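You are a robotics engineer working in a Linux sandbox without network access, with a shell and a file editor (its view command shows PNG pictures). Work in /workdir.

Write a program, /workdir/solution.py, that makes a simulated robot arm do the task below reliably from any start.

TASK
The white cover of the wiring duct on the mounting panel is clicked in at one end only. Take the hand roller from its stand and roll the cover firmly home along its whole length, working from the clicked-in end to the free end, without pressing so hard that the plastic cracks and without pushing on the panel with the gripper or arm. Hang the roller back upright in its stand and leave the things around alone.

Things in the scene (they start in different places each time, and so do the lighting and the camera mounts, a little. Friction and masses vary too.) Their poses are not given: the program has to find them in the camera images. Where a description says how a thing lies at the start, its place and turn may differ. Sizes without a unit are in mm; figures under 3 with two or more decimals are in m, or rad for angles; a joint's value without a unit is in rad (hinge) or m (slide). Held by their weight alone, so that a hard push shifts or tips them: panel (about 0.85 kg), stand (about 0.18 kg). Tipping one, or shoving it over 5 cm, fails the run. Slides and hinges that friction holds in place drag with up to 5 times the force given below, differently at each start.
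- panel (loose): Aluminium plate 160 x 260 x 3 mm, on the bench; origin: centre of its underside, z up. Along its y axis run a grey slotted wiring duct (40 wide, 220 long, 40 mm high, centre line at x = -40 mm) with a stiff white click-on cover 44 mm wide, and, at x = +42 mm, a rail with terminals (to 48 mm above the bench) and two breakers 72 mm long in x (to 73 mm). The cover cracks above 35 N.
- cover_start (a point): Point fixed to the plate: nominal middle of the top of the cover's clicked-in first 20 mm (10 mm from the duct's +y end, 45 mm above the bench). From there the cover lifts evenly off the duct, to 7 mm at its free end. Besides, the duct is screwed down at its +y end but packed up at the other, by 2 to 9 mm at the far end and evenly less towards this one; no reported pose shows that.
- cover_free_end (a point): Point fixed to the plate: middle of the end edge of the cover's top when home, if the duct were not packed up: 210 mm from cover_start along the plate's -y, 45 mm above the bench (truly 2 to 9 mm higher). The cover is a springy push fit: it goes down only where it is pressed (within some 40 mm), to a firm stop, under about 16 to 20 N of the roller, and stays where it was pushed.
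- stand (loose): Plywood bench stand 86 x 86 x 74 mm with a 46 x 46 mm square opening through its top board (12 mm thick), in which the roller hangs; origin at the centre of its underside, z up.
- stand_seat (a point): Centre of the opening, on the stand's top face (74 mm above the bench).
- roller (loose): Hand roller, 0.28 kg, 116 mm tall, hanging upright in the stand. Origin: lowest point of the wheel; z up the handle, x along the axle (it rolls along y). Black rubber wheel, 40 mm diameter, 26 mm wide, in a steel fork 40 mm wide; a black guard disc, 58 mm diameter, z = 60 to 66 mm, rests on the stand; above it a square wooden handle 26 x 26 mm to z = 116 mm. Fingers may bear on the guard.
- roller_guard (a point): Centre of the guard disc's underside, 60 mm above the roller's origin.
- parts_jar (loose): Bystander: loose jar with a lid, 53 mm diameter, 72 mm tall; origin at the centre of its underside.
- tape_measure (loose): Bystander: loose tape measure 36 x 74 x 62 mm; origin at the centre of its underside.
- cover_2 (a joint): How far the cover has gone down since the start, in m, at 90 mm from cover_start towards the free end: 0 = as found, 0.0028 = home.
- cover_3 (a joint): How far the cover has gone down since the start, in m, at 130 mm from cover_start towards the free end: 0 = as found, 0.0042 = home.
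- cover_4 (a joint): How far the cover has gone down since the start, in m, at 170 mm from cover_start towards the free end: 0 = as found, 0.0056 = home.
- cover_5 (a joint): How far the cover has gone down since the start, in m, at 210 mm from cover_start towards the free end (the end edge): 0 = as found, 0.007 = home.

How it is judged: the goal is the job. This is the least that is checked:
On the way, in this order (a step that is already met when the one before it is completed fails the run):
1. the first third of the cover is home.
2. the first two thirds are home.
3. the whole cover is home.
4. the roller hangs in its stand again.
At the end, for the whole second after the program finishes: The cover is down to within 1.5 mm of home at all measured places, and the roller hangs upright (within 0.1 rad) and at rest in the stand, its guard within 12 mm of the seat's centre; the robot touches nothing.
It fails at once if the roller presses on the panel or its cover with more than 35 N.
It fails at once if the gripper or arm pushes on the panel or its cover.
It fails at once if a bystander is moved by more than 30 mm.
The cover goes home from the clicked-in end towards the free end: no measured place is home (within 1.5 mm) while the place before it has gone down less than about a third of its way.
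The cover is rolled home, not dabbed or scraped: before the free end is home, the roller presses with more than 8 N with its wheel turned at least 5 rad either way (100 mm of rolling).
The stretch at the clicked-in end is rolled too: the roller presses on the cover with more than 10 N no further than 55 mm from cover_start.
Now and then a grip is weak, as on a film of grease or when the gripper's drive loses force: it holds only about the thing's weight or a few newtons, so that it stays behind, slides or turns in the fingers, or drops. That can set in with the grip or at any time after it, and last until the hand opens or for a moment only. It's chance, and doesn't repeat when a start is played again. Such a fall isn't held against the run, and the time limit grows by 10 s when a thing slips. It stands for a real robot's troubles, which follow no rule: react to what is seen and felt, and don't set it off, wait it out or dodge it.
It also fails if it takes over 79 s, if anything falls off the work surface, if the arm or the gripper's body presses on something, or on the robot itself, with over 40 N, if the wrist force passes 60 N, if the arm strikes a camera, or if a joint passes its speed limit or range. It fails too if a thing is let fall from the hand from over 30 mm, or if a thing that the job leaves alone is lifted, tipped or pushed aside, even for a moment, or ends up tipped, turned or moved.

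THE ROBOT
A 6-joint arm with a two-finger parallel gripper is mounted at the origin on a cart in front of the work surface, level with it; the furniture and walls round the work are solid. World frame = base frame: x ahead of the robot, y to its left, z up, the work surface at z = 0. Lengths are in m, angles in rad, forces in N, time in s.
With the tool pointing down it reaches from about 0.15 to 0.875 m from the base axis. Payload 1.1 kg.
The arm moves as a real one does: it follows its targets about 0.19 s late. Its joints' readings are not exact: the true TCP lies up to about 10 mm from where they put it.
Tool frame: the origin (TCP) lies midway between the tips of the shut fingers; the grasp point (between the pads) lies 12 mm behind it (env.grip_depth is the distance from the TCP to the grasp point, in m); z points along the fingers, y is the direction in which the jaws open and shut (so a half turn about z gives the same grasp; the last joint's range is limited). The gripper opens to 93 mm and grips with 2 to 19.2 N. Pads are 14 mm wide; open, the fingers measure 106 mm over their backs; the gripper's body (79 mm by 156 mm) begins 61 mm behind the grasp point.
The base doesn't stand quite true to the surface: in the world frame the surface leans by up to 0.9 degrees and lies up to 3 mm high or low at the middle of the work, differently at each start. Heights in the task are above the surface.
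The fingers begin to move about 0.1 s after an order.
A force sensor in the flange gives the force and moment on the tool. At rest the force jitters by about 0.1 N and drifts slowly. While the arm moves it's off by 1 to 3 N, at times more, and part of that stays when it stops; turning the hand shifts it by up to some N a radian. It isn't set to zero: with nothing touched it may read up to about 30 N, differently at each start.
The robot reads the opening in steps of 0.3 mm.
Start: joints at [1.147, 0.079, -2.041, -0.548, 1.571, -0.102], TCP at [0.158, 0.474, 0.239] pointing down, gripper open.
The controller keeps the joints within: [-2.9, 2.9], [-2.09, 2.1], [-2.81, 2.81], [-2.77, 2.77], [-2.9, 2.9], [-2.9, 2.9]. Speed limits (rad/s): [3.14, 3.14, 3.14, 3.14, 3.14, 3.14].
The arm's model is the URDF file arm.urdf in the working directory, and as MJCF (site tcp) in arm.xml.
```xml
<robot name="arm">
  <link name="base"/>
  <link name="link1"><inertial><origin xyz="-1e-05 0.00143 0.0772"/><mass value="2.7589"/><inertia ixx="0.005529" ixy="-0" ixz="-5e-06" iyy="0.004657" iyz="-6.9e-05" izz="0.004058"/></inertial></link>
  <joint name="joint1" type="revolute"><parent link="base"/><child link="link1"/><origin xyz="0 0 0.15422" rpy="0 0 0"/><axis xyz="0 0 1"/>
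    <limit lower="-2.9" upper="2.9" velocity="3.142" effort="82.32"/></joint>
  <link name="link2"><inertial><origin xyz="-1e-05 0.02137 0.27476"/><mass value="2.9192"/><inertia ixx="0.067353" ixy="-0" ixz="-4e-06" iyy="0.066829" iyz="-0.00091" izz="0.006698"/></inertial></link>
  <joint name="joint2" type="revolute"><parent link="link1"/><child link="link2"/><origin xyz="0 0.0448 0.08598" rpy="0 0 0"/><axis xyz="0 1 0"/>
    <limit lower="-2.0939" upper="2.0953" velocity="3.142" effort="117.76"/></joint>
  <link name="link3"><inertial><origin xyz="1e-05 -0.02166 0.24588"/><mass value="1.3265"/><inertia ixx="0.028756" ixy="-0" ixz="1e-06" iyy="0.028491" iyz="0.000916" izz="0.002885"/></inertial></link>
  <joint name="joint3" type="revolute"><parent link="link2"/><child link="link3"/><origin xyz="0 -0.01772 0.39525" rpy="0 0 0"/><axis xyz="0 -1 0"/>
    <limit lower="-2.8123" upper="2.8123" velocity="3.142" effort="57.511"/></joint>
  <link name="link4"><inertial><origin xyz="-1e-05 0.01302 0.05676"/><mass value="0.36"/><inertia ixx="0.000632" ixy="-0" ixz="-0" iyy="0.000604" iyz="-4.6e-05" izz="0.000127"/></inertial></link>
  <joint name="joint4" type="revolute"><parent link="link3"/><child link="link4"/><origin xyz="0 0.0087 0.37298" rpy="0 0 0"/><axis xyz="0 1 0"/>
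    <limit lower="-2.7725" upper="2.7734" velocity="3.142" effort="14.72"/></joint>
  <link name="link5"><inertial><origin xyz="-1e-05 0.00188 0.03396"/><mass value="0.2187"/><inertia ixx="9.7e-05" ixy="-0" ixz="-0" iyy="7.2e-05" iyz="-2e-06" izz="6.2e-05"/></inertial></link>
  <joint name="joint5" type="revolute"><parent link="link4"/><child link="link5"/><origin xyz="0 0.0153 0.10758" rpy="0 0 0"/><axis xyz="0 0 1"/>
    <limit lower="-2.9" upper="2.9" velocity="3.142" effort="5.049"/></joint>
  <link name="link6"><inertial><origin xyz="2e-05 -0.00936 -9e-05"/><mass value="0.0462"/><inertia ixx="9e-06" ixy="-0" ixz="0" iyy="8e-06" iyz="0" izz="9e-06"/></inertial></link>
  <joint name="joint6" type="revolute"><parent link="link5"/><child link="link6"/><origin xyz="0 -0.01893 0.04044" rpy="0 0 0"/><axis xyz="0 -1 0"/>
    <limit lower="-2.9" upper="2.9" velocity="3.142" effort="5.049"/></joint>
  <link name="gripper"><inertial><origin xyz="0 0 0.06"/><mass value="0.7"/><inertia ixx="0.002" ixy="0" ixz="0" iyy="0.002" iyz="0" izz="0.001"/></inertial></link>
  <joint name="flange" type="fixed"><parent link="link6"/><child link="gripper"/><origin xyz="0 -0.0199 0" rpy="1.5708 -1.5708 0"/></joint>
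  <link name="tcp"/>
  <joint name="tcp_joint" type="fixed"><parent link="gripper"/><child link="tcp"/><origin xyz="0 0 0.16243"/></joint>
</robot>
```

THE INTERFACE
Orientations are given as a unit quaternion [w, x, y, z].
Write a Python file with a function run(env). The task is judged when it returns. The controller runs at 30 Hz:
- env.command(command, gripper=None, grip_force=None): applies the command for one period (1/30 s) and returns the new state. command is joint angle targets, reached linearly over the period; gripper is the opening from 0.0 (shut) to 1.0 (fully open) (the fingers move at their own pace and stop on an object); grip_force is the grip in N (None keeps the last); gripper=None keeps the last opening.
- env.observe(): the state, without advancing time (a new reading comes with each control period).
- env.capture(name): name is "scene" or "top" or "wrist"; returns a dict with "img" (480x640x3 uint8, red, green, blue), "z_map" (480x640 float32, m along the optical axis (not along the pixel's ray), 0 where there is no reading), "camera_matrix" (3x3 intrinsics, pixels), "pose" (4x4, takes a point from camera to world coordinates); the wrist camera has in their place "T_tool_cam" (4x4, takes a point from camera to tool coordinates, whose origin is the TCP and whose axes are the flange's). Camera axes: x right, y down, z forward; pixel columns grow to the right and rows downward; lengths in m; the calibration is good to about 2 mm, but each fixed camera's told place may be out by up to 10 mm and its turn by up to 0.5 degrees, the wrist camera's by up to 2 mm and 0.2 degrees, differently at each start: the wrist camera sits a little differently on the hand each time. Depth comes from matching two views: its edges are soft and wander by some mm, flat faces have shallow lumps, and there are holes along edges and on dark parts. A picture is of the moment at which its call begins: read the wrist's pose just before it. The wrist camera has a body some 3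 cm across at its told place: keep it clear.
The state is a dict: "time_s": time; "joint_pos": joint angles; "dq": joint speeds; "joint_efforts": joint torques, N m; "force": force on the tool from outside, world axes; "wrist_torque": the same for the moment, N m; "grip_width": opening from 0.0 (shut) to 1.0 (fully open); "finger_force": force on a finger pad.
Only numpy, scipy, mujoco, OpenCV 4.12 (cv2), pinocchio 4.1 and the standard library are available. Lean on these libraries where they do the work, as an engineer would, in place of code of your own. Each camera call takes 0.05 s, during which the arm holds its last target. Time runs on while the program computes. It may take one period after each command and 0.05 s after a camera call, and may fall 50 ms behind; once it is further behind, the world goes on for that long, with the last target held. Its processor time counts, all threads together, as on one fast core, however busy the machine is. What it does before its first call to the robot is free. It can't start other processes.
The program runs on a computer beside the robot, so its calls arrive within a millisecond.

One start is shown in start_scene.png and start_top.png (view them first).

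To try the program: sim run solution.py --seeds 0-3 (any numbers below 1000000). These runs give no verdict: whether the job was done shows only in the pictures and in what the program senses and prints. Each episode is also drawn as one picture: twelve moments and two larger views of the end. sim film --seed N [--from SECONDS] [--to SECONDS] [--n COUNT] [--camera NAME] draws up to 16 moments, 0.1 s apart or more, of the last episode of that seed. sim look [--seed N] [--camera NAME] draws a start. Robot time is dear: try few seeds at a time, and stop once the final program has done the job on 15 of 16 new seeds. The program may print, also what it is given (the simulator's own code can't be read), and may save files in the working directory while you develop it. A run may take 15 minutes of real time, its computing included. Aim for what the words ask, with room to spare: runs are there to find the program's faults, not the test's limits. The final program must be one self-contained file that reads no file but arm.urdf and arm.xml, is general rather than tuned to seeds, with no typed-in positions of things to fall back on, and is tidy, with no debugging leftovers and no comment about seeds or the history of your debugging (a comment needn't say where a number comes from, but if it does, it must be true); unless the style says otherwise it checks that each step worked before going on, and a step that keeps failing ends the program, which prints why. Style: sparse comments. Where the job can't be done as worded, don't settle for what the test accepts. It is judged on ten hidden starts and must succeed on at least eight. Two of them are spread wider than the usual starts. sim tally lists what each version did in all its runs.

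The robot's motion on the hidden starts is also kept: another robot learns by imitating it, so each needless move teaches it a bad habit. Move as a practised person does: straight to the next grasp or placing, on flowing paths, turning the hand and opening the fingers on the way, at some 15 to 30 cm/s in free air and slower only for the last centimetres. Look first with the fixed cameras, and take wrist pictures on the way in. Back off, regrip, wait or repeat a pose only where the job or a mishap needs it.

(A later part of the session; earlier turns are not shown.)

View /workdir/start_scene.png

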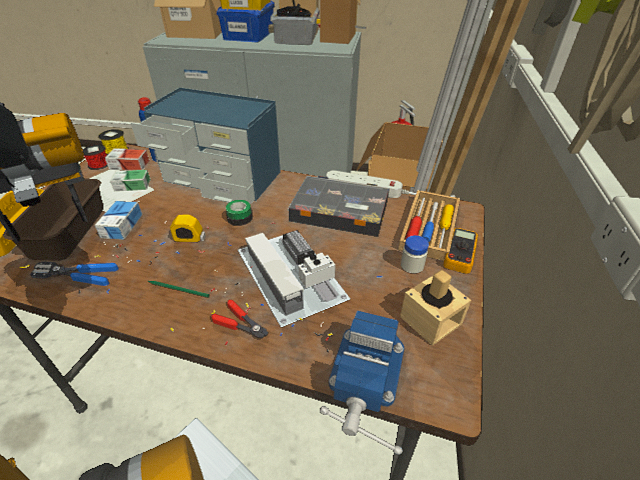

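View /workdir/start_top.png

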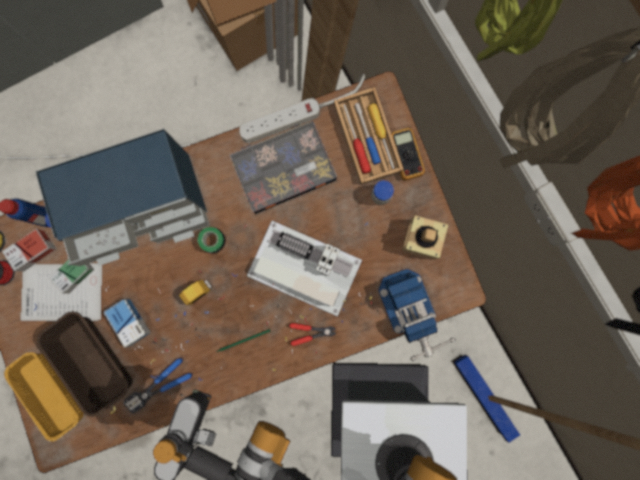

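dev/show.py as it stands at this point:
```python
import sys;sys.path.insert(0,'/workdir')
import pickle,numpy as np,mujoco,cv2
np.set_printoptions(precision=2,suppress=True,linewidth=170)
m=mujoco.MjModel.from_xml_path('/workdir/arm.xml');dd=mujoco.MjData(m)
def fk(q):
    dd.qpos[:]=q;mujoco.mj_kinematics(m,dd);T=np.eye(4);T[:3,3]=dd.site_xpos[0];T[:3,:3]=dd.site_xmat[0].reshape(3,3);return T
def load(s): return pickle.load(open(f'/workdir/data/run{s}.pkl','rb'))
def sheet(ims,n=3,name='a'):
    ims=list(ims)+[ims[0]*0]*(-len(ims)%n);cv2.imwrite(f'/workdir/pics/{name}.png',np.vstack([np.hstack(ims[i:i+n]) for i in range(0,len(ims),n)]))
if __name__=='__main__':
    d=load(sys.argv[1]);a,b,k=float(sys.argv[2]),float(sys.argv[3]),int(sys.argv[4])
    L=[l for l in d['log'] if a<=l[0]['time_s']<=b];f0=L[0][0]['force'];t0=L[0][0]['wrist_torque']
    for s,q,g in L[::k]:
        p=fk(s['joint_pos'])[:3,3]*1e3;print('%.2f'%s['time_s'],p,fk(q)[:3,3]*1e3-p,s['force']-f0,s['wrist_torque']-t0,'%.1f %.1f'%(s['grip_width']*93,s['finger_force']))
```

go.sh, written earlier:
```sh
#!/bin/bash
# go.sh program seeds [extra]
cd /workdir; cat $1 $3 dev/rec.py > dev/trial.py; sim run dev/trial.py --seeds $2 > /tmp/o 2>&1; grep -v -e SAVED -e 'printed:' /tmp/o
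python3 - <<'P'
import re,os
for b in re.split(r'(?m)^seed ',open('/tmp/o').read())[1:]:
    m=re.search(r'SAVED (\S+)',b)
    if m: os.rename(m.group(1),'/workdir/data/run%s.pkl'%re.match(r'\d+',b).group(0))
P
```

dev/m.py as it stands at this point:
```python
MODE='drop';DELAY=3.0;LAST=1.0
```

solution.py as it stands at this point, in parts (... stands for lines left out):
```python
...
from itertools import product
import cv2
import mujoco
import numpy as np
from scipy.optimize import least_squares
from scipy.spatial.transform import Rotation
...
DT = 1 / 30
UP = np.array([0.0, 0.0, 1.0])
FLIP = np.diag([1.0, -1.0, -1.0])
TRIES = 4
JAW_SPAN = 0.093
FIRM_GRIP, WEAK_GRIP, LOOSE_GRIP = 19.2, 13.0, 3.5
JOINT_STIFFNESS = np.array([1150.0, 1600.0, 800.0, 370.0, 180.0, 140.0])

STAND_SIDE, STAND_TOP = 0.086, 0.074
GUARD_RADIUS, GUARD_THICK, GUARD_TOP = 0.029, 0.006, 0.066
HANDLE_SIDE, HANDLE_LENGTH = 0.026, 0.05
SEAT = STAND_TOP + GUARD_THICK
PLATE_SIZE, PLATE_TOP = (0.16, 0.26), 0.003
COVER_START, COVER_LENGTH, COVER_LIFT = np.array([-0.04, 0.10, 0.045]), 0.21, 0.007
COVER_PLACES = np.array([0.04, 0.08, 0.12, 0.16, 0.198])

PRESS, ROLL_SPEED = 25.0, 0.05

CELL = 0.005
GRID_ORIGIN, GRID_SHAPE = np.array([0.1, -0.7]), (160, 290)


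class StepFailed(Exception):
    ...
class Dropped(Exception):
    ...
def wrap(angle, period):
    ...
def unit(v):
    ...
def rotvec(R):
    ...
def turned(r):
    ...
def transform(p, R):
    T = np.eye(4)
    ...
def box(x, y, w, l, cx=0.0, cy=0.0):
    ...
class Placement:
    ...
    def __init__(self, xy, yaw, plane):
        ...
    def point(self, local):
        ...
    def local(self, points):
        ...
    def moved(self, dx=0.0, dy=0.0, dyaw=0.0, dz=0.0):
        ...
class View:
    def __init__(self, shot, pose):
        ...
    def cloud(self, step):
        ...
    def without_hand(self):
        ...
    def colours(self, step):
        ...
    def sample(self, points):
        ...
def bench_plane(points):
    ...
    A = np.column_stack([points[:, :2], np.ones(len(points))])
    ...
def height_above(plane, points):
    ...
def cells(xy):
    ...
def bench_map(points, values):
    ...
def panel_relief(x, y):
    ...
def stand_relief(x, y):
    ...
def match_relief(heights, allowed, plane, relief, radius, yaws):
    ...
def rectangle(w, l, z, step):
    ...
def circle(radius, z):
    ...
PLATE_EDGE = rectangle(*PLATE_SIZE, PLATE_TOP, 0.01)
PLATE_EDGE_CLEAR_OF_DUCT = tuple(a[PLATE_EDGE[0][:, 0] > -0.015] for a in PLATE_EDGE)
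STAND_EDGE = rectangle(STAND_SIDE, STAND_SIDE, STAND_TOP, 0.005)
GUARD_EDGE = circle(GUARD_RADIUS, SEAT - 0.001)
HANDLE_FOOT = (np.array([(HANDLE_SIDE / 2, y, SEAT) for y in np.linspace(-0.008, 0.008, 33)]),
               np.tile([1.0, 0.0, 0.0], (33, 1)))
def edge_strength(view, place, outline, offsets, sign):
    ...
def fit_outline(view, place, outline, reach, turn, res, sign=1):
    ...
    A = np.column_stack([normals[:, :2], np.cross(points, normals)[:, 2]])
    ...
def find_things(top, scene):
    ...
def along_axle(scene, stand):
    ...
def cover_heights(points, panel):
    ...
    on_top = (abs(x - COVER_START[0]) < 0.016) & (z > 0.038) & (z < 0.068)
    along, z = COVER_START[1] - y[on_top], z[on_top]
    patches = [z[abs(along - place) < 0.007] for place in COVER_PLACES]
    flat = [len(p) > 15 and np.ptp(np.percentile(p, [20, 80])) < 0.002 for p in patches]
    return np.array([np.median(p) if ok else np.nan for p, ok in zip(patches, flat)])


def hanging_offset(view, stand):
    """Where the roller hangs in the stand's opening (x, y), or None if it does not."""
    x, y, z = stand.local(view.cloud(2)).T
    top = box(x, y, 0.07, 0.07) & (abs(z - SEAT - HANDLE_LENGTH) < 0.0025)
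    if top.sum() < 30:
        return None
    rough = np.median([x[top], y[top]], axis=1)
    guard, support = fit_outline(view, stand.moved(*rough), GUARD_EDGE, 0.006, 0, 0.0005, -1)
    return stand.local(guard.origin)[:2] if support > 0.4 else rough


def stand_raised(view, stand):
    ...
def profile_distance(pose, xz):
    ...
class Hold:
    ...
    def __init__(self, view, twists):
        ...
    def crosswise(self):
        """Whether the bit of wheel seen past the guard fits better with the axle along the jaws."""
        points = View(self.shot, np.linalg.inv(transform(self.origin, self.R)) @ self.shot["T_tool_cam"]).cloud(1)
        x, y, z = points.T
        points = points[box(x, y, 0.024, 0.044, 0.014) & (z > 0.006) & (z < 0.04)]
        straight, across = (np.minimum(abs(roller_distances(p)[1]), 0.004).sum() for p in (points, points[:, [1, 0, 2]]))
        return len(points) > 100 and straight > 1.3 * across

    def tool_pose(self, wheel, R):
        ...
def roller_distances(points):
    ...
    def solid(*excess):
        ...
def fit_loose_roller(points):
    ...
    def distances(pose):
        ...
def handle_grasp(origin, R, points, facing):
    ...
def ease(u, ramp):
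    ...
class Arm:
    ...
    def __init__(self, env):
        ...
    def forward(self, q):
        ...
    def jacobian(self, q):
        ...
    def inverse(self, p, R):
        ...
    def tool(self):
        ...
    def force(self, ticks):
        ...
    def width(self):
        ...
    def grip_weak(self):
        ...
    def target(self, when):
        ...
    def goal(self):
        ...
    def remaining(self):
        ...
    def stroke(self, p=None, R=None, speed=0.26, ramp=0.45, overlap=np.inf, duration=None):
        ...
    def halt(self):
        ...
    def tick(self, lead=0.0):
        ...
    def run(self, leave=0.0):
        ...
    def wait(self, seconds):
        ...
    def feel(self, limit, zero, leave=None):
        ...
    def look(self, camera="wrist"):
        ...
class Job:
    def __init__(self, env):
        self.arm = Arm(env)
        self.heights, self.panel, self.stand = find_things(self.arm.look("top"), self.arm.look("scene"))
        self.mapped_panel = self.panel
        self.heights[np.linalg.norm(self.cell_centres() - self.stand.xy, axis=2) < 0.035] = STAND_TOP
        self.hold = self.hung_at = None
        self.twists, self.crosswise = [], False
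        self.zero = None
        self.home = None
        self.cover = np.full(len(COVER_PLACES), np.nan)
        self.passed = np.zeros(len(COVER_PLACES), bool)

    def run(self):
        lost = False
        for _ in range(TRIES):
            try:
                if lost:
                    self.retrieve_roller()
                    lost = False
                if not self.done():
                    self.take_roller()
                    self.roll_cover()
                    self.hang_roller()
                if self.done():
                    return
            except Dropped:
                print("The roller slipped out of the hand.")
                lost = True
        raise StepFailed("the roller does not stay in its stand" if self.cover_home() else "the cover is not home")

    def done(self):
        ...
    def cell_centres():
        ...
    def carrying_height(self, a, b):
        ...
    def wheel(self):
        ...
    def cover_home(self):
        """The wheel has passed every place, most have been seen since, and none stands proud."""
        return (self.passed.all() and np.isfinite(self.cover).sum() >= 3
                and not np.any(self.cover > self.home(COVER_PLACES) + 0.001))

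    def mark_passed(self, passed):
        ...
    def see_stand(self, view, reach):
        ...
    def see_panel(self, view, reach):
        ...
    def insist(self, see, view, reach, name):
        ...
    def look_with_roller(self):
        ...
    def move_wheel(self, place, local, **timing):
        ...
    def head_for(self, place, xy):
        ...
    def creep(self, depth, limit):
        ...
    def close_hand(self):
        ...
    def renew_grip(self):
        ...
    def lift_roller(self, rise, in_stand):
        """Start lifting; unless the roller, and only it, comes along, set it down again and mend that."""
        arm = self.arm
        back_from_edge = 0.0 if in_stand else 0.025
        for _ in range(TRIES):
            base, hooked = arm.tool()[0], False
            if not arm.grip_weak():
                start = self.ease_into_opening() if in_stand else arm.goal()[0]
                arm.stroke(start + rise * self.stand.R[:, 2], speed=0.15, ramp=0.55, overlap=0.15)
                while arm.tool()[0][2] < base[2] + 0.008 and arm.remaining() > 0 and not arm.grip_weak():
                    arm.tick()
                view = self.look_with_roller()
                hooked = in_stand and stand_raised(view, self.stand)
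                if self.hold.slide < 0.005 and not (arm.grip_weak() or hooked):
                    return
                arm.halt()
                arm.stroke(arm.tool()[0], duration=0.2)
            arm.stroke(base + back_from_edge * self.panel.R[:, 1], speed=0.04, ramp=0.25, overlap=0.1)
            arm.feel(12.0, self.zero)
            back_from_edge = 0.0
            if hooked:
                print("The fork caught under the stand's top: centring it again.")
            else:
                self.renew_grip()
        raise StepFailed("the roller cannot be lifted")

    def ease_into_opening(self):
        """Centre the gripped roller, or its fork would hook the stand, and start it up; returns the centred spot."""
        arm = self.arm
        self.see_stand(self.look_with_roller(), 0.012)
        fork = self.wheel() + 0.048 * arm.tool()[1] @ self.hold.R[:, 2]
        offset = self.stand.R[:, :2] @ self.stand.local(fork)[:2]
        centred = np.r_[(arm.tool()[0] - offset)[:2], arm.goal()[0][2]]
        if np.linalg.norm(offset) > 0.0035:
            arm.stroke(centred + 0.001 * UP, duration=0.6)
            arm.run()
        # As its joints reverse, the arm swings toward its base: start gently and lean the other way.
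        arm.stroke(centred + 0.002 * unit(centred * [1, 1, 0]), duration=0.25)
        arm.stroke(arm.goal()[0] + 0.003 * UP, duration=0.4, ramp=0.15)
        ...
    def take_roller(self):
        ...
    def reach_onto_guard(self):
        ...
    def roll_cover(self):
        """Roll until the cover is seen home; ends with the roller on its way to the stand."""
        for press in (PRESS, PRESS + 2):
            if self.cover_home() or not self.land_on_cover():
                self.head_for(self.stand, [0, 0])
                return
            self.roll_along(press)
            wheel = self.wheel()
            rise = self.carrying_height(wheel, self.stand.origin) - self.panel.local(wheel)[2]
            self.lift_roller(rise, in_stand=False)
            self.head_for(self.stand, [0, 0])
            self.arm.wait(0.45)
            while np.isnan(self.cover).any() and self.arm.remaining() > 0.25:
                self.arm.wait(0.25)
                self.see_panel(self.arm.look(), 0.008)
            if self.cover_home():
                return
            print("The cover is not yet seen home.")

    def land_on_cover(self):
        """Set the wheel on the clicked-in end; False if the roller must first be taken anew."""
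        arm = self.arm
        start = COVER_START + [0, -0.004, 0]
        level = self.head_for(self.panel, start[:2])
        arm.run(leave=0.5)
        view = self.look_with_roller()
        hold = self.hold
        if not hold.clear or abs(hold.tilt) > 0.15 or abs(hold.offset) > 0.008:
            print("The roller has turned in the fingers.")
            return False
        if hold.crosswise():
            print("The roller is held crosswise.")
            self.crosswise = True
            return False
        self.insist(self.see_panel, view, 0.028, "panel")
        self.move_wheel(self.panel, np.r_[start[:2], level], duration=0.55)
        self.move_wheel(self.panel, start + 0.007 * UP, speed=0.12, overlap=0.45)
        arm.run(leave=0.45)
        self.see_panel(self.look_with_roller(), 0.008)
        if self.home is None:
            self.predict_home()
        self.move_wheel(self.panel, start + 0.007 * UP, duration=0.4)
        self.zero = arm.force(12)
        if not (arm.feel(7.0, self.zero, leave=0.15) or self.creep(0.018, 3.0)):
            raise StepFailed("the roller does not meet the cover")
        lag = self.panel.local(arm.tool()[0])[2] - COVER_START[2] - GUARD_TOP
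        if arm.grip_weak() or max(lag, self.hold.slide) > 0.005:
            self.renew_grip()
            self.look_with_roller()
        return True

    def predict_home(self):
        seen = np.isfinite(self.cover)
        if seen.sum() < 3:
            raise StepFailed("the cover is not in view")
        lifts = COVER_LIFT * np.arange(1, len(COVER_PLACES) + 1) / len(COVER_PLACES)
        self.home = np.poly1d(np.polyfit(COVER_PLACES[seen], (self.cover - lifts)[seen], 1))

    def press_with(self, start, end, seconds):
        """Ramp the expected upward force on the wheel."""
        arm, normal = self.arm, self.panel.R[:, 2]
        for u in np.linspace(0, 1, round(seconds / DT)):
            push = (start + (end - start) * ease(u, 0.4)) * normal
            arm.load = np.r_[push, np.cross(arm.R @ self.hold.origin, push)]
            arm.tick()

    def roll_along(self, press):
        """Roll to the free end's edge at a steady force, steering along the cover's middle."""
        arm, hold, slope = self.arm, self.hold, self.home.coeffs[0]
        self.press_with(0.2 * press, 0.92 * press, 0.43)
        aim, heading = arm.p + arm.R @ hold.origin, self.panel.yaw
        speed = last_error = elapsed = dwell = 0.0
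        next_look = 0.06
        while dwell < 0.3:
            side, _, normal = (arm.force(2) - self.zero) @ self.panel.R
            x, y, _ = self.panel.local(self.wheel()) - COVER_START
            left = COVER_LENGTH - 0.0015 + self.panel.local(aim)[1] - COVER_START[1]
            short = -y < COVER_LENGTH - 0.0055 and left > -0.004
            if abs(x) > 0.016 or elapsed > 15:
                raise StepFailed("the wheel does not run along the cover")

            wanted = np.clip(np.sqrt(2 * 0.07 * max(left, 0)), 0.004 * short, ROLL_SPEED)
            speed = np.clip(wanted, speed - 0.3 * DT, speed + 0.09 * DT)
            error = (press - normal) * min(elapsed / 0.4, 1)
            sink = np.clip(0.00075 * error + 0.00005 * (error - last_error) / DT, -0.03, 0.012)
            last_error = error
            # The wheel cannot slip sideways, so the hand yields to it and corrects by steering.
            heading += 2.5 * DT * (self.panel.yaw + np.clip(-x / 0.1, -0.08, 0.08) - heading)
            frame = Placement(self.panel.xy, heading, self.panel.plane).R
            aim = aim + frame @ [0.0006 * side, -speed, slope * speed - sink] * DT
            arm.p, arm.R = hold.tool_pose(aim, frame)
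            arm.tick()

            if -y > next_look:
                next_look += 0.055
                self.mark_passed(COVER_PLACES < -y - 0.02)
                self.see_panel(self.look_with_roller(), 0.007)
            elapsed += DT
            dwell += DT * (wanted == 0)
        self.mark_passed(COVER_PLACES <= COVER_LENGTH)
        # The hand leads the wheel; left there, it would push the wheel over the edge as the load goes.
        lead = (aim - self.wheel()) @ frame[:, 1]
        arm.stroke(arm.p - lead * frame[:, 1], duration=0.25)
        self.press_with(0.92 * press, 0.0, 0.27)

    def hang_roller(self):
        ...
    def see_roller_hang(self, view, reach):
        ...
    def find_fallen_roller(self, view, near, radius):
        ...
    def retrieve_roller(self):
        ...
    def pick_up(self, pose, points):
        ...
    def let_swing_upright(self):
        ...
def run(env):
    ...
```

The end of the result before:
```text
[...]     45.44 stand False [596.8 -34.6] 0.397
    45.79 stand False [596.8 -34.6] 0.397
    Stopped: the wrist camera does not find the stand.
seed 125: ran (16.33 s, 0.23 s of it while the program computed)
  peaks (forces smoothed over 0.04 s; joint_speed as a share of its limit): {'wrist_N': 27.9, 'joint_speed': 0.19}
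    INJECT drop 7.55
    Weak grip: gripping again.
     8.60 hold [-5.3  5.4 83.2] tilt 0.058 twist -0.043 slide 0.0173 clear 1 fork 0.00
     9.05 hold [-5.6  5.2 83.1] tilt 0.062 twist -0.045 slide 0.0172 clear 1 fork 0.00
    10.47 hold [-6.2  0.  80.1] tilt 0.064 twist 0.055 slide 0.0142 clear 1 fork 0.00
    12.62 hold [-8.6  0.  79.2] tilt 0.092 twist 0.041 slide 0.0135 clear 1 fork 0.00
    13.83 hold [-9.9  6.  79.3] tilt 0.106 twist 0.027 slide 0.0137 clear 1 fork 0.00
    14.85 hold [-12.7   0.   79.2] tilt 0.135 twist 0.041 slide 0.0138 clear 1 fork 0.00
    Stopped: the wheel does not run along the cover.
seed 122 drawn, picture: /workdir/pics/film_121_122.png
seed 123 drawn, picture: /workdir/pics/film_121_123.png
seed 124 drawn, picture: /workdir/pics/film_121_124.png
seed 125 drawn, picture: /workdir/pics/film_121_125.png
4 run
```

```bash
cd /workdir && python3 - <<'P'
import sys;sys.path.insert(0,'dev')
from show import *
d=load(124);print([round(st['time_s'],1) for n,st,c in d['shots']])
ims=[c['img'][...,::-1] for n,st,c in d['shots'][-11:-5]]
d=load(125);print([round(st['time_s'],1) for n,st,c in d['shots']])
ims+=[c['img'][...,::-1] for n,st,c in d['shots'][-7:-1]]
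sheet([cv2.resize(i,(480,360)) for i in ims],3)
P
python3 dev/show.py 125 7.2 12 4; sim film --seed 124 --from 7.5 --to 40 --n 16
```

View /workdir/pics/a.png

```text
[0.0, 0.1, 3.0, 3.5, 5.2, 5.9, 7.6, 8.2, 10.7, 12.8, 18.5, 19.3, 20.0, 20.4, 22.8, 31.8, 35.3, 36.3, 37.5, 40.4, 41.2, 41.5, 41.8, 43.4, 45.4, 45.8]
[0.0, 0.1, 2.7, 3.2, 4.8, 5.6, 7.1, 7.7, 8.6, 9.1, 10.5, 12.6, 13.8, 14.8]
7.22 [456.25 293.59 170.33] [-23.3   34.12  -0.1 ] [0. 0. 0.] [0. 0. 0.] 26.0 20.6
7.35 [439.66 317.63 170.48] [-12.47  27.05  -2.61] [-0.93 -0.13 -1.09] [ 0.02  0.02 -0.02] 26.0 20.6
7.48 [429.83 337.13 169.53] [ 1.   11.23 -9.33] [ 0.1   0.02 -0.08] [ 0.06  0.06 -0.01] 26.0 20.6
7.62 [430.08 345.4  163.2 ] [  2.49   3.31 -15.1 ] [0.74 0.57 0.13] [ 0.04  0.   -0.02] 26.0 20.6
7.80 [433.69 348.6  149.35] [ -0.88   0.34 -15.6 ] [ 0.06 -0.37  2.28] [-0.01 -0.01 -0.01] 39.1 0.0
7.93 [433.57 348.83 138.6 ] [-0.83  1.07 -9.83] [-0.63 -0.25  1.98] [-0.01 -0.   -0.  ] 39.8 0.0
8.07 [433.03 349.38 131.38] [-0.38  1.   -2.49] [-0.61  0.22  1.83] [ 0.01  0.02 -0.01] 40.1 0.1
8.20 [432.97 350.09 129.64] [-0.32  0.29 -2.23] [0.28 0.14 1.95] [ 0.01 -0.   -0.01] 40.1 0.1
8.33 [432.83 350.37 128.31] [-0.18  0.01 -2.63] [-0.34 -0.27  1.  ] [ 0.03  0.01 -0.02] 40.1 0.1
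8.47 [432.81 350.46 126.61] [-0.16 -0.08 -2.67] [0.71 0.38 2.66] [-0.02 -0.01 -0.02] 40.1 1.3
8.60 [433.32 351.18 125.86] [-0.67 -0.8  -3.65] [-0.11  1.16  5.87] [ 0.08  0.12 -0.02] 40.1 2.9
8.78 [434.09 351.6  125.71] [-1.44 -1.22 -1.05] [-1.05  0.67 10.94] [-0.18  0.18 -0.06] 39.1 18.3
8.92 [433.9  351.47 125.73] [-1.25 -1.09 -4.21] [-0.94  0.62 10.81] [-0.15  0.17 -0.06] 39.1 18.3
9.05 [434.54 351.88 125.65] [-1.89 -1.5  -6.79] [-1.88  0.3  14.15] [-0.34  0.29 -0.09] 39.1 19.4
9.23 [434.15 352.05 123.66] [-1.5  -1.67  0.79] [-0.12  1.53 10.14] [ 0.22 -0.    0.04] 41.4 5.0
9.37 [433.43 351.55 123.95] [-0.78 -1.17 -2.64] [0.67 1.42 6.93] [ 0.22 -0.09  0.05] 41.2 4.2
9.50 [433.65 351.72 123.83] [-1.   -1.34 -5.18] [-0.1   1.54  7.87] [ 0.23 -0.02  0.03] 41.4 4.5
9.63 [434.4  352.38 122.87] [-1.75 -1.99 -6.89] [-0.63  1.85 10.6 ] [ 0.29  0.11 -0.01] 42.0 5.2
9.77 [434.43 352.43 120.37] [-1.78 -2.05 -7.06] [-0.33  2.02 10.45] [ 0.23  0.09 -0.  ] 44.6 5.6
9.90 [434.94 352.67 118.38] [-2.29 -2.29  0.49] [-0.81  2.34 13.38] [ 0.02  0.12 -0.03] 46.5 7.5
10.03 [434.57 352.2  118.08] [-1.92 -1.82  0.79] [ 0.79  1.49 11.4 ] [ 0.01 -0.06  0.02] 46.5 6.6
10.17 [433.69 351.34 118.49] [-1.04 -0.96  0.37] [1.15 0.55 6.63] [-0.06 -0.21  0.04] 46.5 4.7
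10.30 [433.58 351.2  118.88] [-0.93 -0.82 -0.02] [1.31 1.2  6.9 ] [ 0.02 -0.26  0.06] 45.2 16.9
10.43 [433.51 351.14 118.9 ] [-0.86 -0.76 -0.04] [1.53 1.04 7.02] [ 0.02 -0.28  0.06] 45.2 16.9
10.62 [433.45 351.11 119.02] [-2.43 -1.83 -2.61] [1.41 1.2  7.48] [ 0.03 -0.26  0.07] 44.9 17.0
10.75 [433.27 351.01 118.89] [-4.68 -3.36 -6.08] [ 1.23  1.8  10.13] [ 0.08 -0.33  0.08] 44.9 17.9
10.88 [432.92 350.76 118.6 ] [-6.77 -4.76 -9.36] [ 2.59  2.39 14.45] [ 0.11 -0.49  0.13] 45.2 19.4
11.02 [432.34 349.77 117.59] [-10.61  -5.36  -8.69] [ 3.76  2.71 16.88] [-0.06 -0.82  0.18] 45.2 20.7
11.15 [431.48 347.96 117.15] [-8.99 -5.18 -8.48] [ 5.62  0.95 22.7 ] [-0.61 -1.31  0.22] 45.4 23.3
11.28 [430.72 346.29 117.21] [-7.06 -6.67 -8.81] [ 4.79  0.39 23.02] [-0.83 -1.41  0.21] 45.4 23.7
11.42 [431.02 344.15 117.12] [-5.81 -9.22 -9.02] [ 5.23  0.68 23.66] [-0.83 -1.38  0.19] 45.4 23.9
11.55 [432.24 340.5  117.04] [ -5.12 -11.63  -9.12] [ 3.85  1.43 23.99] [-0.51 -1.21  0.19] 45.4 23.6
11.68 [433.88 335.45 117.02] [ -4.9  -12.88  -9.23] [ 3.37  2.22 25.21] [-0.46 -1.1   0.13] 45.4 23.8
11.82 [435.71 329.48 116.97] [ -4.92 -13.24  -9.26] [ 2.44  2.63 25.47] [-0.45 -0.94  0.09] 45.4 24.2
11.95 [437.44 323.59 117.05] [ -4.89 -13.69  -9.24] [ 1.87  3.5  27.5 ] [-0.28 -0.7   0.05] 45.4 24.4
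picture: /workdir/pics/part_1_124.png
```

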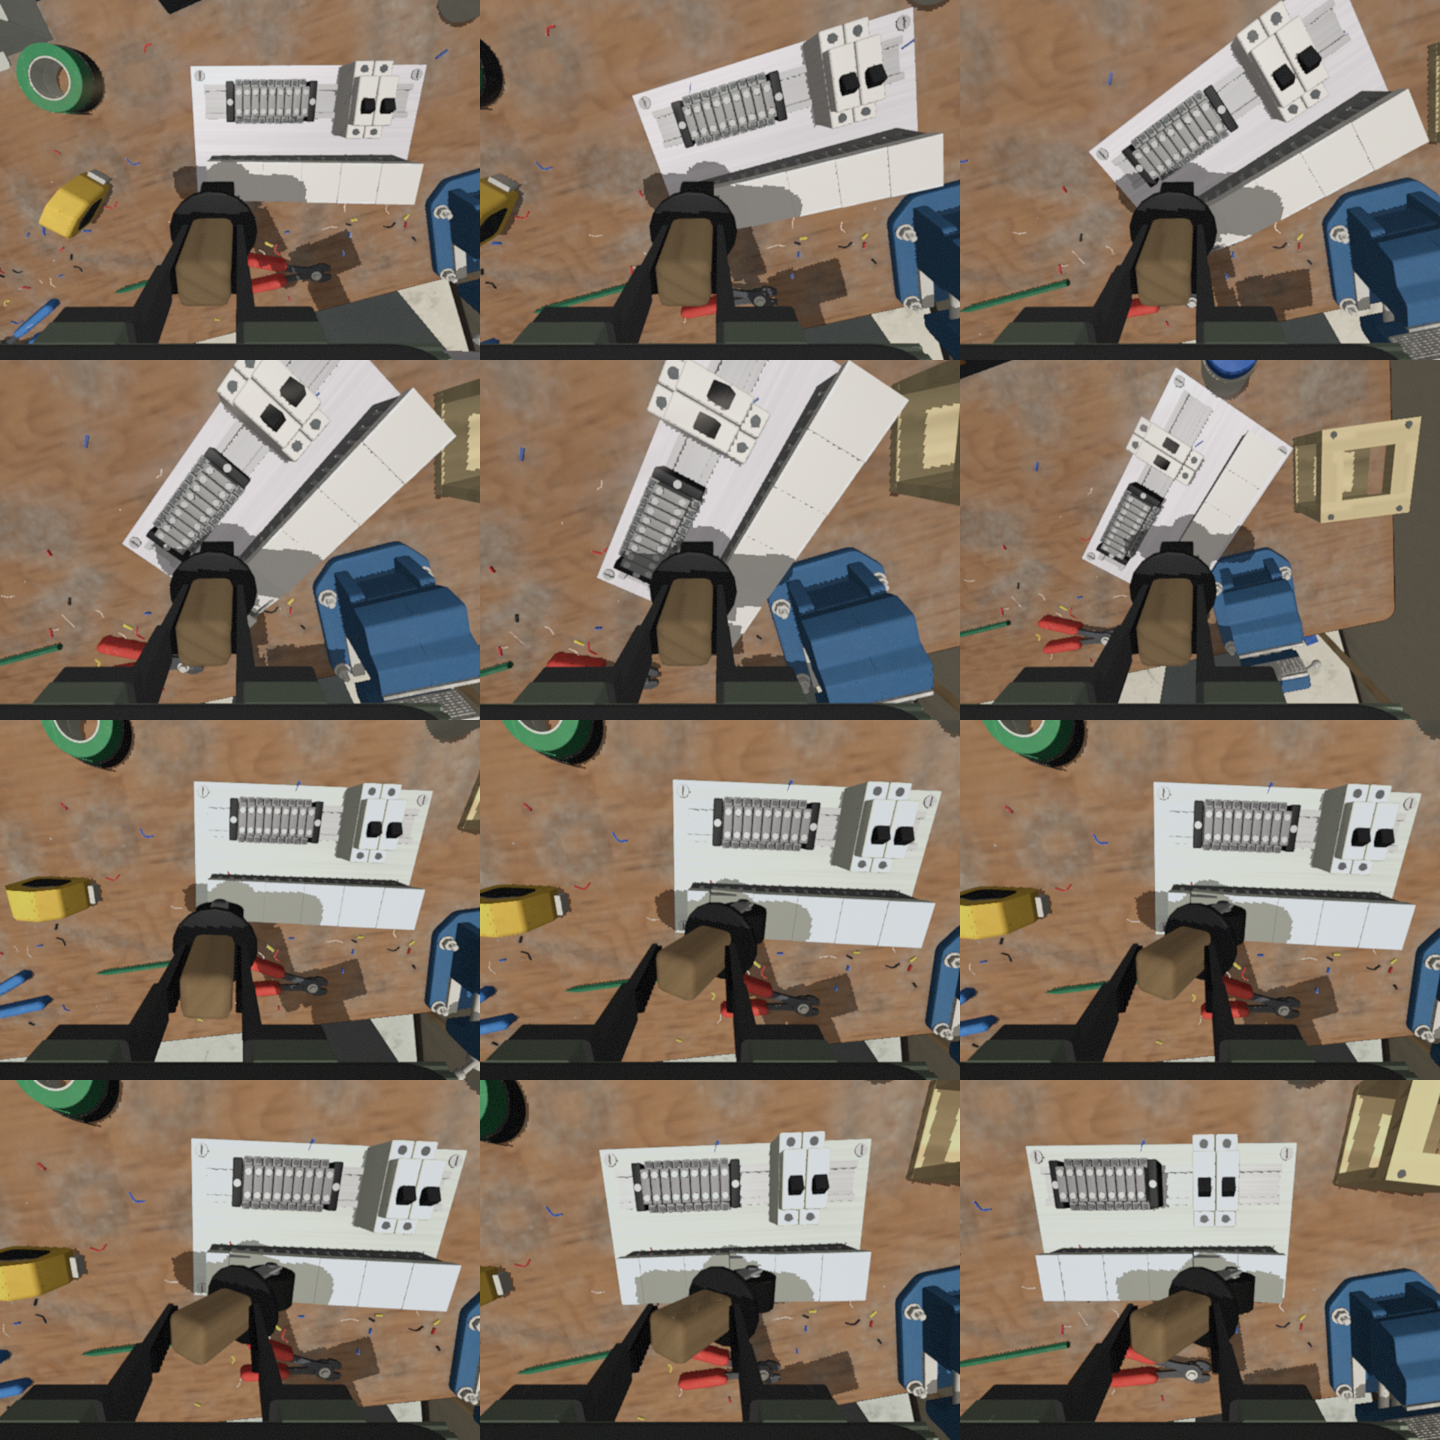

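```bash
cd /workdir && cat > dev/v17.py <<'P'
import sys;sys.path.insert(0,'/workdir/dev')
from show import *
import solution as S,glob,re
def score(h):
    points = S.View(h.shot, np.linalg.inv(S.transform(h.origin, h.R)) @ h.shot["T_tool_cam"]).cloud(1)
    x, y, z = points.T
    points = points[S.box(x, y, 0.024, 0.044, 0.014) & (z > 0.006) & (z < 0.04)]
    a,b=(np.minimum(abs(S.roller_distances(p)[1]), 0.004).sum() for p in (points, points[:, [1, 0, 2]]))
    return '%d:%.2f'%(len(points),a/max(b,1e-9))
for seed in sorted(int(re.findall(r'\d+',f)[0]) for f in glob.glob('/workdir/data/run*.pkl')):
    d=load(seed);out=[]
    for n,st,c in d['shots'][2:]:
        if st['grip_width']*93>28 or st['finger_force']<5: continue
        try: h=S.Hold(S.View(c,fk(st['joint_pos'])@c['T_tool_cam']),[])
        except S.Dropped: continue
        if fk(st['joint_pos'])[2,3]>.095: out.append(('%.0f|'%st['time_s'] if seed>120 else '')+score(h))
    print(seed,*out)
P
python3 dev/v17.py
```

```text
0 438:0.48 536:0.70 716:0.38 755:0.34
1 482:0.61 512:0.66 578:0.76 611:0.87 346:0.52 348:0.61
2 461:0.39 472:0.57 570:0.50 690:0.52 475:0.38 545:0.41
3 464:2.62
4 449:1.70
5 463:0.42 511:0.56 622:0.49 648:0.55 509:0.45 487:0.48
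6 53:0.99 462:1.90
7 247:0.62 493:0.50 468:0.52 625:0.47 666:0.57 597:0.58 491:0.54 490:0.37 461:0.55 538:0.58
8 506:0.38 524:0.40 644:0.54 674:0.53 496:0.43 514:0.47
9 73:0.87 493:1.94
10
11 499:0.58 546:0.44 634:0.62 756:0.65 683:0.68 231:0.92
12 290:0.64 518:0.44 525:0.46 585:0.63 773:0.56 657:0.50 623:0.50 407:0.68 707:0.47 658:0.40 668:0.40
13 520:0.49 552:0.93 661:0.67 700:0.66 710:0.63 557:0.65 496:0.43 526:0.43
14 279:0.64 647:0.47 723:0.40 901:0.60 787:0.50 593:0.43 541:0.39 553:0.41
15
16 224:0.70 605:0.41 587:0.50 693:0.41 868:0.57 793:0.58 600:0.41 557:0.44 577:0.38
31
34 511:0.49 472:0.47 586:0.47 774:0.59 670:0.51 497:0.53 482:0.44 499:0.48
38 364:0.65 518:0.47 542:0.46 676:0.74 724:0.70 697:0.52 585:0.51 521:0.63 474:0.45 504:0.55
40 195:0.71 490:0.47 464:0.45 629:0.55 655:0.54 657:0.54 460:0.43 393:0.51 431:0.50 475:0.49
100 412:0.66 555:0.49 548:0.40 709:0.44 739:0.54 761:0.62 560:0.48 554:0.43 547:0.45
101 366:0.62 499:0.46 477:0.48 581:0.79 678:0.54 631:0.58 533:0.41 406:0.63 466:0.56
102 444:0.61 465:0.76 509:0.70 589:0.73 647:0.81 656:0.69 498:0.76 468:0.65 455:0.85 476:0.43
103 438:0.67 487:0.45 541:0.45 610:0.50 644:0.72 678:0.52 530:0.47 482:0.47 494:0.55
104 450:0.53 575:0.50 603:0.40 723:0.48 738:0.58 735:0.49 635:0.40 554:0.53 579:0.47
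105 332:0.74 506:0.52 492:0.42 582:0.61 733:0.86 631:0.77 512:0.66 419:0.65 469:0.81
106 432:0.61 608:0.64 584:0.53 707:0.42 789:0.54 787:0.53 600:0.43 604:0.46 562:0.51
107 380:0.60 536:0.50 491:0.49 650:0.52 673:0.57 676:0.52 551:0.50 492:0.49 498:0.49
110 382:0.61 396:0.59 558:0.39 534:0.36 679:0.44 928:0.59 786:0.43 554:0.43 543:0.41 518:0.41
111 471:0.66
112 452:0.79 13:1.03 2810:0.48 393:0.81 467:0.75 469:0.82 620:0.73 607:0.94 565:0.69 452:0.63 453:0.83 437:0.70 468:0.82
113 198:0.73 410:0.61 470:0.44 530:0.73 715:0.61 623:0.59 514:0.57 478:0.49 525:0.56
114 151:0.69 447:0.61 511:0.40 619:0.64 657:0.61 617:0.72 492:0.54 484:0.89 498:0.56
115 284:0.79 480:0.41 449:0.49 629:0.75 717:0.61 597:0.56 524:0.45 423:0.53 448:0.68 434:0.42
116 100:0.63 532:0.42 489:0.49 1:0.16 2084:3.14 248:0.80 489:0.45 480:0.41 666:0.47 657:0.48 647:0.42 529:0.42 449:0.45 492:0.59
117 349:0.61 499:0.45 559:0.52 681:0.55 702:0.54 691:0.55 646:0.47
120 105:0.71 488:0.62 438:0.61 416:0.74 536:0.78 591:0.78 556:0.69 633:0.77 504:0.62 443:0.54 434:0.50
121 6|116:0.70 8|510:0.66 18|13:1.00 19|13:0.94 34|481:0.56 34|506:0.59 38|630:0.50 39|693:0.49 40|723:0.65 42|533:0.43 43|499:0.50 43|504:0.44 44|586:0.50 44|521:0.49
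122 6|50:0.62 17|0:0.00 18|0:0.00 19|0:0.00 75|455:0.44 76|439:0.63 79|582:0.65 80|579:0.61 81|558:0.52 84|503:0.77 84|449:0.66 85|478:0.64 85|500:0.55 87|482:0.51 87|468:0.36
123 6|164:0.76 8|533:0.40 18|0:0.00 19|0:0.00 19|0:0.00 43|191:0.74 45|560:0.48 45|509:0.55 49|649:0.39 50|725:0.42 51|658:0.46 53|541:0.42 54|510:0.35 55|557:0.40
124 8|537:0.37 19|0:0.00 19|0:0.00 20|66:1.18 23|78:1.18 32|413:1.79 35|536:1.43 36|580:1.16 38|639:1.55 41|497:1.80 42|410:1.16 42|480:2.17 43|382:1.58 45|440:1.02 46|486:1.27
125 6|121:0.69 7|523:0.57
```

```bash
cd /workdir && python3 - <<'P'
s=open('solution.py').read()
s=s.replace("straight > 1.3 * across","straight > 1.12 * across")
s=s.replace('''        hold = self.hold
        if not hold.clear or abs(hold.tilt) > 0.15 or abs(hold.offset) > 0.008:
            print("The roller has turned in the fingers.")
            return False
        if hold.crosswise():
            print("The roller is held crosswise.")
            self.crosswise = True
            return False
''','''        if not self.held_true():
            return False
''')
s=s.replace('''        self.see_panel(self.look_with_roller(), 0.008)
        if self.home is None:
''','''        self.see_panel(self.look_with_roller(), 0.008)
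        if not self.held_true():
            return False
        if self.home is None:
''')
s=s.replace('''            self.renew_grip()
            self.look_with_roller()
        return True

''','''            self.renew_grip()
            self.look_with_roller()
            return self.held_true()
        return True

    def held_true(self):
        hold = self.hold
        if not hold.clear or abs(hold.tilt) > 0.15 or abs(hold.offset) > 0.008 or self.arm.width() > HANDLE_SIDE + 0.004:
            print("The roller has turned in the fingers.")
            return False
        self.crosswise = hold.crosswise()
        if self.crosswise:
            print("The roller is held crosswise.")
        return not self.crosswise

''')
open('solution.py','w').write(s)
P
echo "MODE='weak';DELAY=6.5;LAST=99" > dev/m.py; dev/go.sh solution.py 126-128 "dev/verb.py dev/dbg.py dev/m.py dev/inj.py" | cut -c1-170 | grep -v -e ' stand True' -e 'panel True'
```

```text
seed 126: ran (24.07 s, 0.23 s of it while the program computed)
  peaks (forces smoothed over 0.04 s; joint_speed as a share of its limit): {'wrist_N': 25.02, 'joint_speed': 0.26}
     4.83 hold [-0.5  0.5 65.2] tilt 0.000 twist -0.045 slide -0.0008 clear 1 fork 0.00
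     5.58 hold [ 0.4  0.5 65.2] tilt -0.008 twist -0.042 slide -0.0008 clear 1 fork 0.00
     7.19 hold [ 0.1  0.6 65.2] tilt -0.007 twist -0.045 slide -0.0008 clear 1 fork 0.00
     7.81 hold [-0.4  0.5 65.3] tilt -0.001 twist -0.047 slide -0.0007 clear 1 fork 0.00
    INJECT weak 11.0583
    11.16 hold [-0.3  0.7 65. ] tilt -0.003 twist -0.045 slide -0.0010 clear 1 fork 0.00
    12.34 hold [ 0.4  0.2 65. ] tilt -0.010 twist -0.045 slide -0.0010 clear 1 fork 0.00
    13.49 hold [-0.4  1.  65.1] tilt 0.001 twist -0.045 slide -0.0009 clear 1 fork 0.00
    14.78 rolled [  -0.3 -207.1    1.4] min [-1.2 -0.2 22.9] max [ 1.5  6.7 28.8] end [-0.2  2.5 26.3] panel moved [ 0.3 -2.6] 0.000 fork 0.0
    15.18 hold [ 0.3  0.7 65.1] tilt -0.006 twist -0.044 slide -0.0009 clear 1 fork 0.00
    Weak grip: gripping again.
    16.43 hold [ 0.2  0.3 65.2] tilt -0.007 twist -0.042 slide -0.0008 clear 1 fork 0.00
    16.81 hold [-2.2  0.3 65.2] tilt 0.024 twist -0.044 slide -0.0008 clear 1 fork 0.00
    18.06 hold [-1.4  0.3 65.2] tilt 0.000 twist -0.025 slide -0.0008 clear 1 fork 0.00
    19.77 hold [-1.6  0.6 65.2] tilt 0.002 twist -0.033 slide -0.0008 clear 1 fork 0.00
    22.73 hung [0.2 0.2] cover [-1.  -0.4 -0.1 -0.  -0.2]
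    The cover is home and the roller hangs in its stand.
seed 127: ran (25.35 s, 0.22 s of it while the program computed)
  peaks (forces smoothed over 0.04 s; joint_speed as a share of its limit): {'wrist_N': 24.44, 'joint_speed': 0.2}
     5.12 hold [ 0.1  0.5 65.8] tilt -0.005 twist 0.046 slide -0.0002 clear 1 fork 0.00
     5.87 hold [ 0.3  0.7 65.5] tilt -0.007 twist 0.050 slide -0.0005 clear 1 fork 0.00
     7.95 hold [ 0.2  0.8 65.6] tilt -0.006 twist 0.046 slide -0.0004 clear 1 fork 0.00
     8.57 hold [-0.   0.7 65.7] tilt -0.005 twist 0.046 slide -0.0003 clear 1 fork 0.00
    INJECT weak 11.35
    11.95 hold [ 0.1  0.9 65.4] tilt -0.007 twist 0.046 slide -0.0006 clear 1 fork 0.00
    13.20 hold [ 0.8  0.5 65.5] tilt -0.016 twist 0.045 slide -0.0005 clear 1 fork 0.00
    14.35 hold [ 0.3  0.  65.5] tilt -0.010 twist 0.044 slide -0.0005 clear 1 fork 0.00
    15.80 rolled [   1.2 -206.2    2.5] min [-0.9 -0.4 23.1] max [ 1.7  7.  27. ] end [ 1.1  2.7 25.9] panel moved [ 1.6 -4. ] -0.000 fork 0.0
    16.33 hold [ 0.9  1.  65.6] tilt -0.015 twist 0.043 slide -0.0004 clear 1 fork 0.00
    Weak grip: gripping again.
    17.55 hold [ 1.9  0.8 65.9] tilt -0.032 twist 0.042 slide -0.0000 clear 1 fork 0.00
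    18.00 hold [-1.   0.  65.6] tilt 0.007 twist 0.042 slide -0.0004 clear 1 fork 0.00
    19.25 hold [ 0.2  0.9 65.8] tilt -0.014 twist 0.032 slide -0.0002 clear 1 fork 0.00
    21.05 hold [-0.1  0.8 65.8] tilt -0.011 twist 0.029 slide -0.0002 clear 1 fork 0.00
    24.00 hung [ 0.1 -0.4] cover [-0.1 -0.1  0.   0.3  0.1]
    The cover is home and the roller hangs in its stand.
seed 128: ran (24.39 s, 0.26 s of it while the program computed)
  peaks (forces smoothed over 0.04 s; joint_speed as a share of its limit): {'wrist_N': 25.81, 'joint_speed': 0.2}
     4.89 hold [-0.7  2.3 65.8] tilt 0.002 twist 0.036 slide -0.0002 clear 1 fork 0.00
     5.61 hold [-1.1  2.2 65.8] tilt 0.005 twist 0.034 slide -0.0002 clear 1 fork 0.00
     7.29 hold [ 0.1  1.8 65.8] tilt -0.007 twist 0.036 slide -0.0002 clear 1 fork 0.00
     7.91 hold [-1.5  1.9 65.8] tilt 0.010 twist 0.042 slide -0.0002 clear 1 fork 0.00
    INJECT weak 11.125
    11.16 hold [-1.5  2.1 65.5] tilt 0.011 twist 0.041 slide -0.0005 clear 1 fork 0.00
    12.34 hold [-1.1  2.  65.5] tilt 0.008 twist 0.039 slide -0.0005 clear 1 fork 0.00
    13.46 hold [-2.6  2.3 65.3] tilt 0.025 twist 0.036 slide -0.0007 clear 1 fork 0.00
    14.74 rolled [  -1.4 -206.8    2.3] min [-1.9  0.3 22.3] max [ 2.7  7.2 29.8] end [-0.5  3.4 26.2] panel moved [ 0.9 -1.5] -0.000 fork 0.0
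    15.18 hold [-2.8  2.1 65.7] tilt 0.027 twist 0.034 slide -0.0003 clear 1 fork 0.00
    Weak grip: gripping again.
    16.43 hold [-1.7  2.2 65.6] tilt 0.016 twist 0.036 slide -0.0004 clear 1 fork 0.00
    16.84 hold [-3.8  2.  65.5] tilt 0.048 twist 0.034 slide -0.0004 clear 1 fork 0.00
    18.06 hold [-3.6  1.  65.8] tilt 0.020 twist -0.010 slide -0.0002 clear 1 fork 0.00
    20.09 hold [-2.6  2.3 65.9] tilt 0.008 twist 0.006 slide -0.0001 clear 1 fork 0.00
    23.04 hung [ 0.7 -0. ] cover [-0.9 -0.6 -0.2 -0.1  nan]
    The cover is home and the roller hangs in its stand.
seed 126 drawn, picture: /workdir/pics/film_124_126.png
seed 127 drawn, picture: /workdir/pics/film_124_127.png
seed 128 drawn, picture: /workdir/pics/film_124_128.png
3 run
```

```bash
cd /workdir && python3 - <<'P'
s=open('solution.py').read()
def rep(a,b):
    global s
    assert s.count(a)==1,a
    s=s.replace(a,b)
rep('''        return (self.passed.all() and np.isfinite(self.cover).sum() >= 3
                and not np.any(self.cover > self.home(COVER_PLACES) + 0.001))
''','''        if not self.passed.all() or np.isfinite(self.cover).sum() < 3:
            return False
        # Rolled twice, a straight cover is on its stop, whatever height was predicted.
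        home = self.home if self.passes < 2 else line_through(self.cover)
        return not np.any(self.cover > home(COVER_PLACES) + 0.001)
''')
rep('''def hanging_offset(''','''def line_through(heights):
    seen = np.isfinite(heights)
    if seen.sum() < 3:
        raise StepFailed("the cover is not in view")
    return np.poly1d(np.polyfit(COVER_PLACES[seen], heights[seen], 1))


def hanging_offset(''')
a=s.index('    def predict_home(');b=s.index('    def press_with(')
s=s[:a]+s[b:]
rep("            self.predict_home()\n","            self.home = line_through(self.cover - COVER_LIFTS)\n")
rep('''COVER_START, COVER_LENGTH, COVER_LIFT = np.array([-0.04, 0.10, 0.045]), 0.21, 0.007
COVER_PLACES = np.array([0.04, 0.08, 0.12, 0.16, 0.198])
''','''COVER_START, COVER_LENGTH = np.array([-0.04, 0.10, 0.045]), 0.21
COVER_PLACES = np.array([0.04, 0.08, 0.12, 0.16, 0.198])
COVER_LIFTS = 0.0014 * np.arange(1, 6)
''')
rep("PRESS, ROLL_SPEED = 25.0, 0.05","PRESSES, ROLL_SPEED = (25.0, 27.0), 0.05")
rep('''        for press in (PRESS, PRESS + 2):
            if self.cover_home() or not self.land_on_cover():
                self.head_for(self.stand, [0, 0])
                return
            self.roll_along(press)
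''','''        while self.passes < len(PRESSES) and not self.cover_home() and self.land_on_cover():
            self.roll_along(PRESSES[self.passes])
            self.passes += 1
''')
rep('''            print("The cover is not yet seen home.")
''','''            print("The cover is not yet seen home.")
        self.head_for(self.stand, [0, 0])
''')
rep('''        self.zero = None
        self.home = None
''','''        self.zero = self.home = None
        self.passes = 0
''')
rep('''                if self.done():
                    return
''','''                if self.done():
                    return
                if self.passes == len(PRESSES) and not self.cover_home():
                    break
''')
rep('''            side, _, normal = (arm.force(2) - self.zero) @ self.panel.R
            x, y, _ = ''','''            side, drag, normal = (arm.force(2) - self.zero) @ self.panel.R
            x, y, z = ''')
rep("if abs(x) > 0.016 or elapsed > 15:","if abs(x) > 0.016 or z < -0.012 or drag > 16 or elapsed > 15:")
open('solution.py','w').write(s)
P
echo "MODE='drop';DELAY=3.0;LAST=1.0" > dev/m.py; dev/go.sh solution.py 122,124,125 "dev/verb.py dev/dbg.py dev/m.py dev/inj.py" | cut -c1-170 | grep -v -e ' stand True' -e 'panel True' -e 'tilt -\?0.0.*slide -\?0.00.*clear 1'
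```

```text
seed 122: ran (68.31 s, 0.62 s of it while the program computed)
  peaks (forces smoothed over 0.04 s; joint_speed as a share of its limit): {'wrist_N': 28.82, 'joint_speed': 0.38}
    INJECT drop 7.65
    The roller slipped out of the hand.
     9.60 stand False [576.3 -49.5] 0.053
      loose 1800 (array([0.506, 0.024, 0.051]), array([ 0.79,  0.56, -0.26]), array([-0.6 ,  0.79, -0.11]), np.float64(0.71))
      loose 1467 None
    17.18 hold [-99.6   0.  -15.3] tilt 1.671 twist -0.000 slide -0.0087 clear 1 fork 0.00
    17.93 hold [-54.6   0.5  73.9] tilt 0.650 twist -0.000 slide 0.0213 clear 1 fork 0.00
    18.68 hold [-55.    0.5  73.6] tilt 0.657 twist -0.000 slide 0.0213 clear 1 fork 0.00
    19.43 hold [-53.8   0.5  74.2] tilt 0.642 twist -0.000 slide 0.0214 clear 1 fork 0.00
    20.18 hold [-28.5   1.   87.3] tilt 0.356 twist -0.000 slide 0.0254 clear 1 fork 0.00
    20.93 hold [-29.2   1.   87. ] tilt 0.364 twist -0.000 slide 0.0253 clear 1 fork 0.00
    21.27 hold [-28.5   1.   87.3] tilt 0.355 twist -0.039 slide 0.0255 clear 1 fork 0.00
    22.36 hold [-29.4   1.1  86.9] tilt 0.367 twist -0.059 slide 0.0253 clear 1 fork 0.00
    25.31 hung [ 0.2 -0.6] cover None
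    The roller is held crosswise.
    35.92 hung [ 0.5 -0.1] cover None
    49.52 rolled [ 2.00e-01 -2.08e+02  7.40e+00] min [-1.7  0.7 23.4] max [ 2.   7.1 31.8] end [-0.1  0.7 26.8] panel moved [ 0.8 -2.6] -0.000 fork 0.0
    51.91 panel False [490.6 263.6] -0.061 [-0.9 -0.2  0.6  1.7  nan]
    The cover is not yet seen home.
    61.08 rolled [  -0.3 -206.6    7.5] min [-1.1  0.8 25.6] max [ 1.4  5.2 31.2] end [ 0.3  1.4 28. ] panel moved [ 0.8 -2.5] 0.000 fork 0.0
    63.46 panel False [490.6 264.3] -0.061 [-1.  -0.1  0.8  1.8  nan]
    66.96 hung [-0.  -0.3] cover [-1.  -0.1  0.8  1.8  nan]
    The cover is home and the roller hangs in its stand.
seed 124: ran (59.48 s, 0.53 s of it while the program computed)
  peaks (forces smoothed over 0.04 s; joint_speed as a share of its limit): {'wrist_N': 25.92, 'joint_speed': 0.38}
    INJECT drop 7.8833
     8.18 hold [ -2.7  -2.4 111.5] tilt -0.050 twist 0.049 slide 0.0455 clear 1 fork 0.00
    The roller has turned in the fingers.
    The roller slipped out of the hand.
    10.67 stand False [596.8 -34.6] 0.397
      loose 1883 (array([0.476, 0.336, 0.085]), array([-0.04,  0.84, -0.55]), array([ 1.  ,  0.04, -0.02]), np.float64(0.5))
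      loose 1342 (array([0.476, 0.337, 0.084]), array([-0.03,  0.83, -0.55]), array([1.  , 0.04, 0.01]), np.float64(0.93))
    18.53 hold [83.8  0.   4.4] tilt -1.460 twist 0.007 slide -0.0029 clear 1 fork 0.00
    19.28 hold [-81.3   0.3  41.1] tilt 1.072 twist 0.004 slide 0.0095 clear 1 fork 0.00
    20.03 hold [-61.8   0.2  63.6] tilt 0.772 twist -0.000 slide 0.0163 clear 1 fork 0.00
    20.78 hold [-61.3   0.   63.9] tilt 0.766 twist -0.000 slide 0.0163 clear 1 fork 0.00
    21.53 hold [-33.    0.5  81.5] tilt 0.415 twist -0.000 slide 0.0211 clear 1 fork 0.00
    22.28 hold [-33.8   0.5  81. ] tilt 0.430 twist -0.000 slide 0.0210 clear 1 fork 0.00
    22.63 hold [-34.3   0.5  80.7] tilt 0.428 twist 0.008 slide 0.0207 clear 1 fork 0.00
    25.02 hold [-34.5   1.   80.6] tilt 0.429 twist -0.003 slide 0.0206 clear 1 fork 0.00
    27.97 hung [ 1.5 -1. ] cover None
    The roller is held crosswise.
    38.42 hung [ 0.1 -0.1] cover None
    52.28 rolled [   0.6 -206.4    4.9] min [-1.4  0.3 22.2] max [ 2.1  7.5 28.5] end [-0.1  2.7 25.9] panel moved [-0.1 -2.9] -0.001 fork 0.0
    54.63 panel False [518.3 240.2] 0.067 [ 0.1 -0.1  0.  -0.1  0. ]
    58.13 hung [-0.3 -0.2] cover [ 0.1 -0.1  0.  -0.1  0. ]
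    The cover is home and the roller hangs in its stand.
seed 125: ran (37.33 s, 0.2 s of it while the program computed)
  peaks (forces smoothed over 0.04 s; joint_speed as a share of its limit): {'wrist_N': 25.5, 'joint_speed': 0.2}
    INJECT drop 7.55
    Weak grip: gripping again.
     8.60 hold [-15.8   0.   82.6] tilt 0.161 twist -0.040 slide 0.0174 clear 1 fork 1.00
     9.05 hold [-8.2  0.  83.5] tilt 0.087 twist -0.040 slide 0.0177 clear 1 fork 1.00
    10.47 hold [-1.4  0.  80.8] tilt 0.017 twist 0.029 slide 0.0148 clear 1 fork 0.00
    The roller has turned in the fingers.
    12.78 hold [-0.9  2.7 92. ] tilt 0.017 twist 0.015 slide 0.0260 clear 1 fork 0.00
    15.73 hung [0.5 0.3] cover [1.3 2.9 4.2 5.7 6.9]
    Weak grip: gripping again.
    30.80 rolled [   0.4 -206.4    1.6] min [-1.   0.2 22.9] max [ 2.   7.3 28.3] end [ 0.4  2.9 25.3] panel moved [ 0.8 -2.8] 0.001 fork 0.0
    35.98 hung [0.4 0.9] cover [-0.1 -0.3 -0.3  0.1  0.1]
    The cover is home and the roller hangs in its stand.
seed 122 drawn, picture: /workdir/pics/film_127_122.png
seed 124 drawn, picture: /workdir/pics/film_127_124.png
seed 125 drawn, picture: /workdir/pics/film_127_125.png
3 run
```

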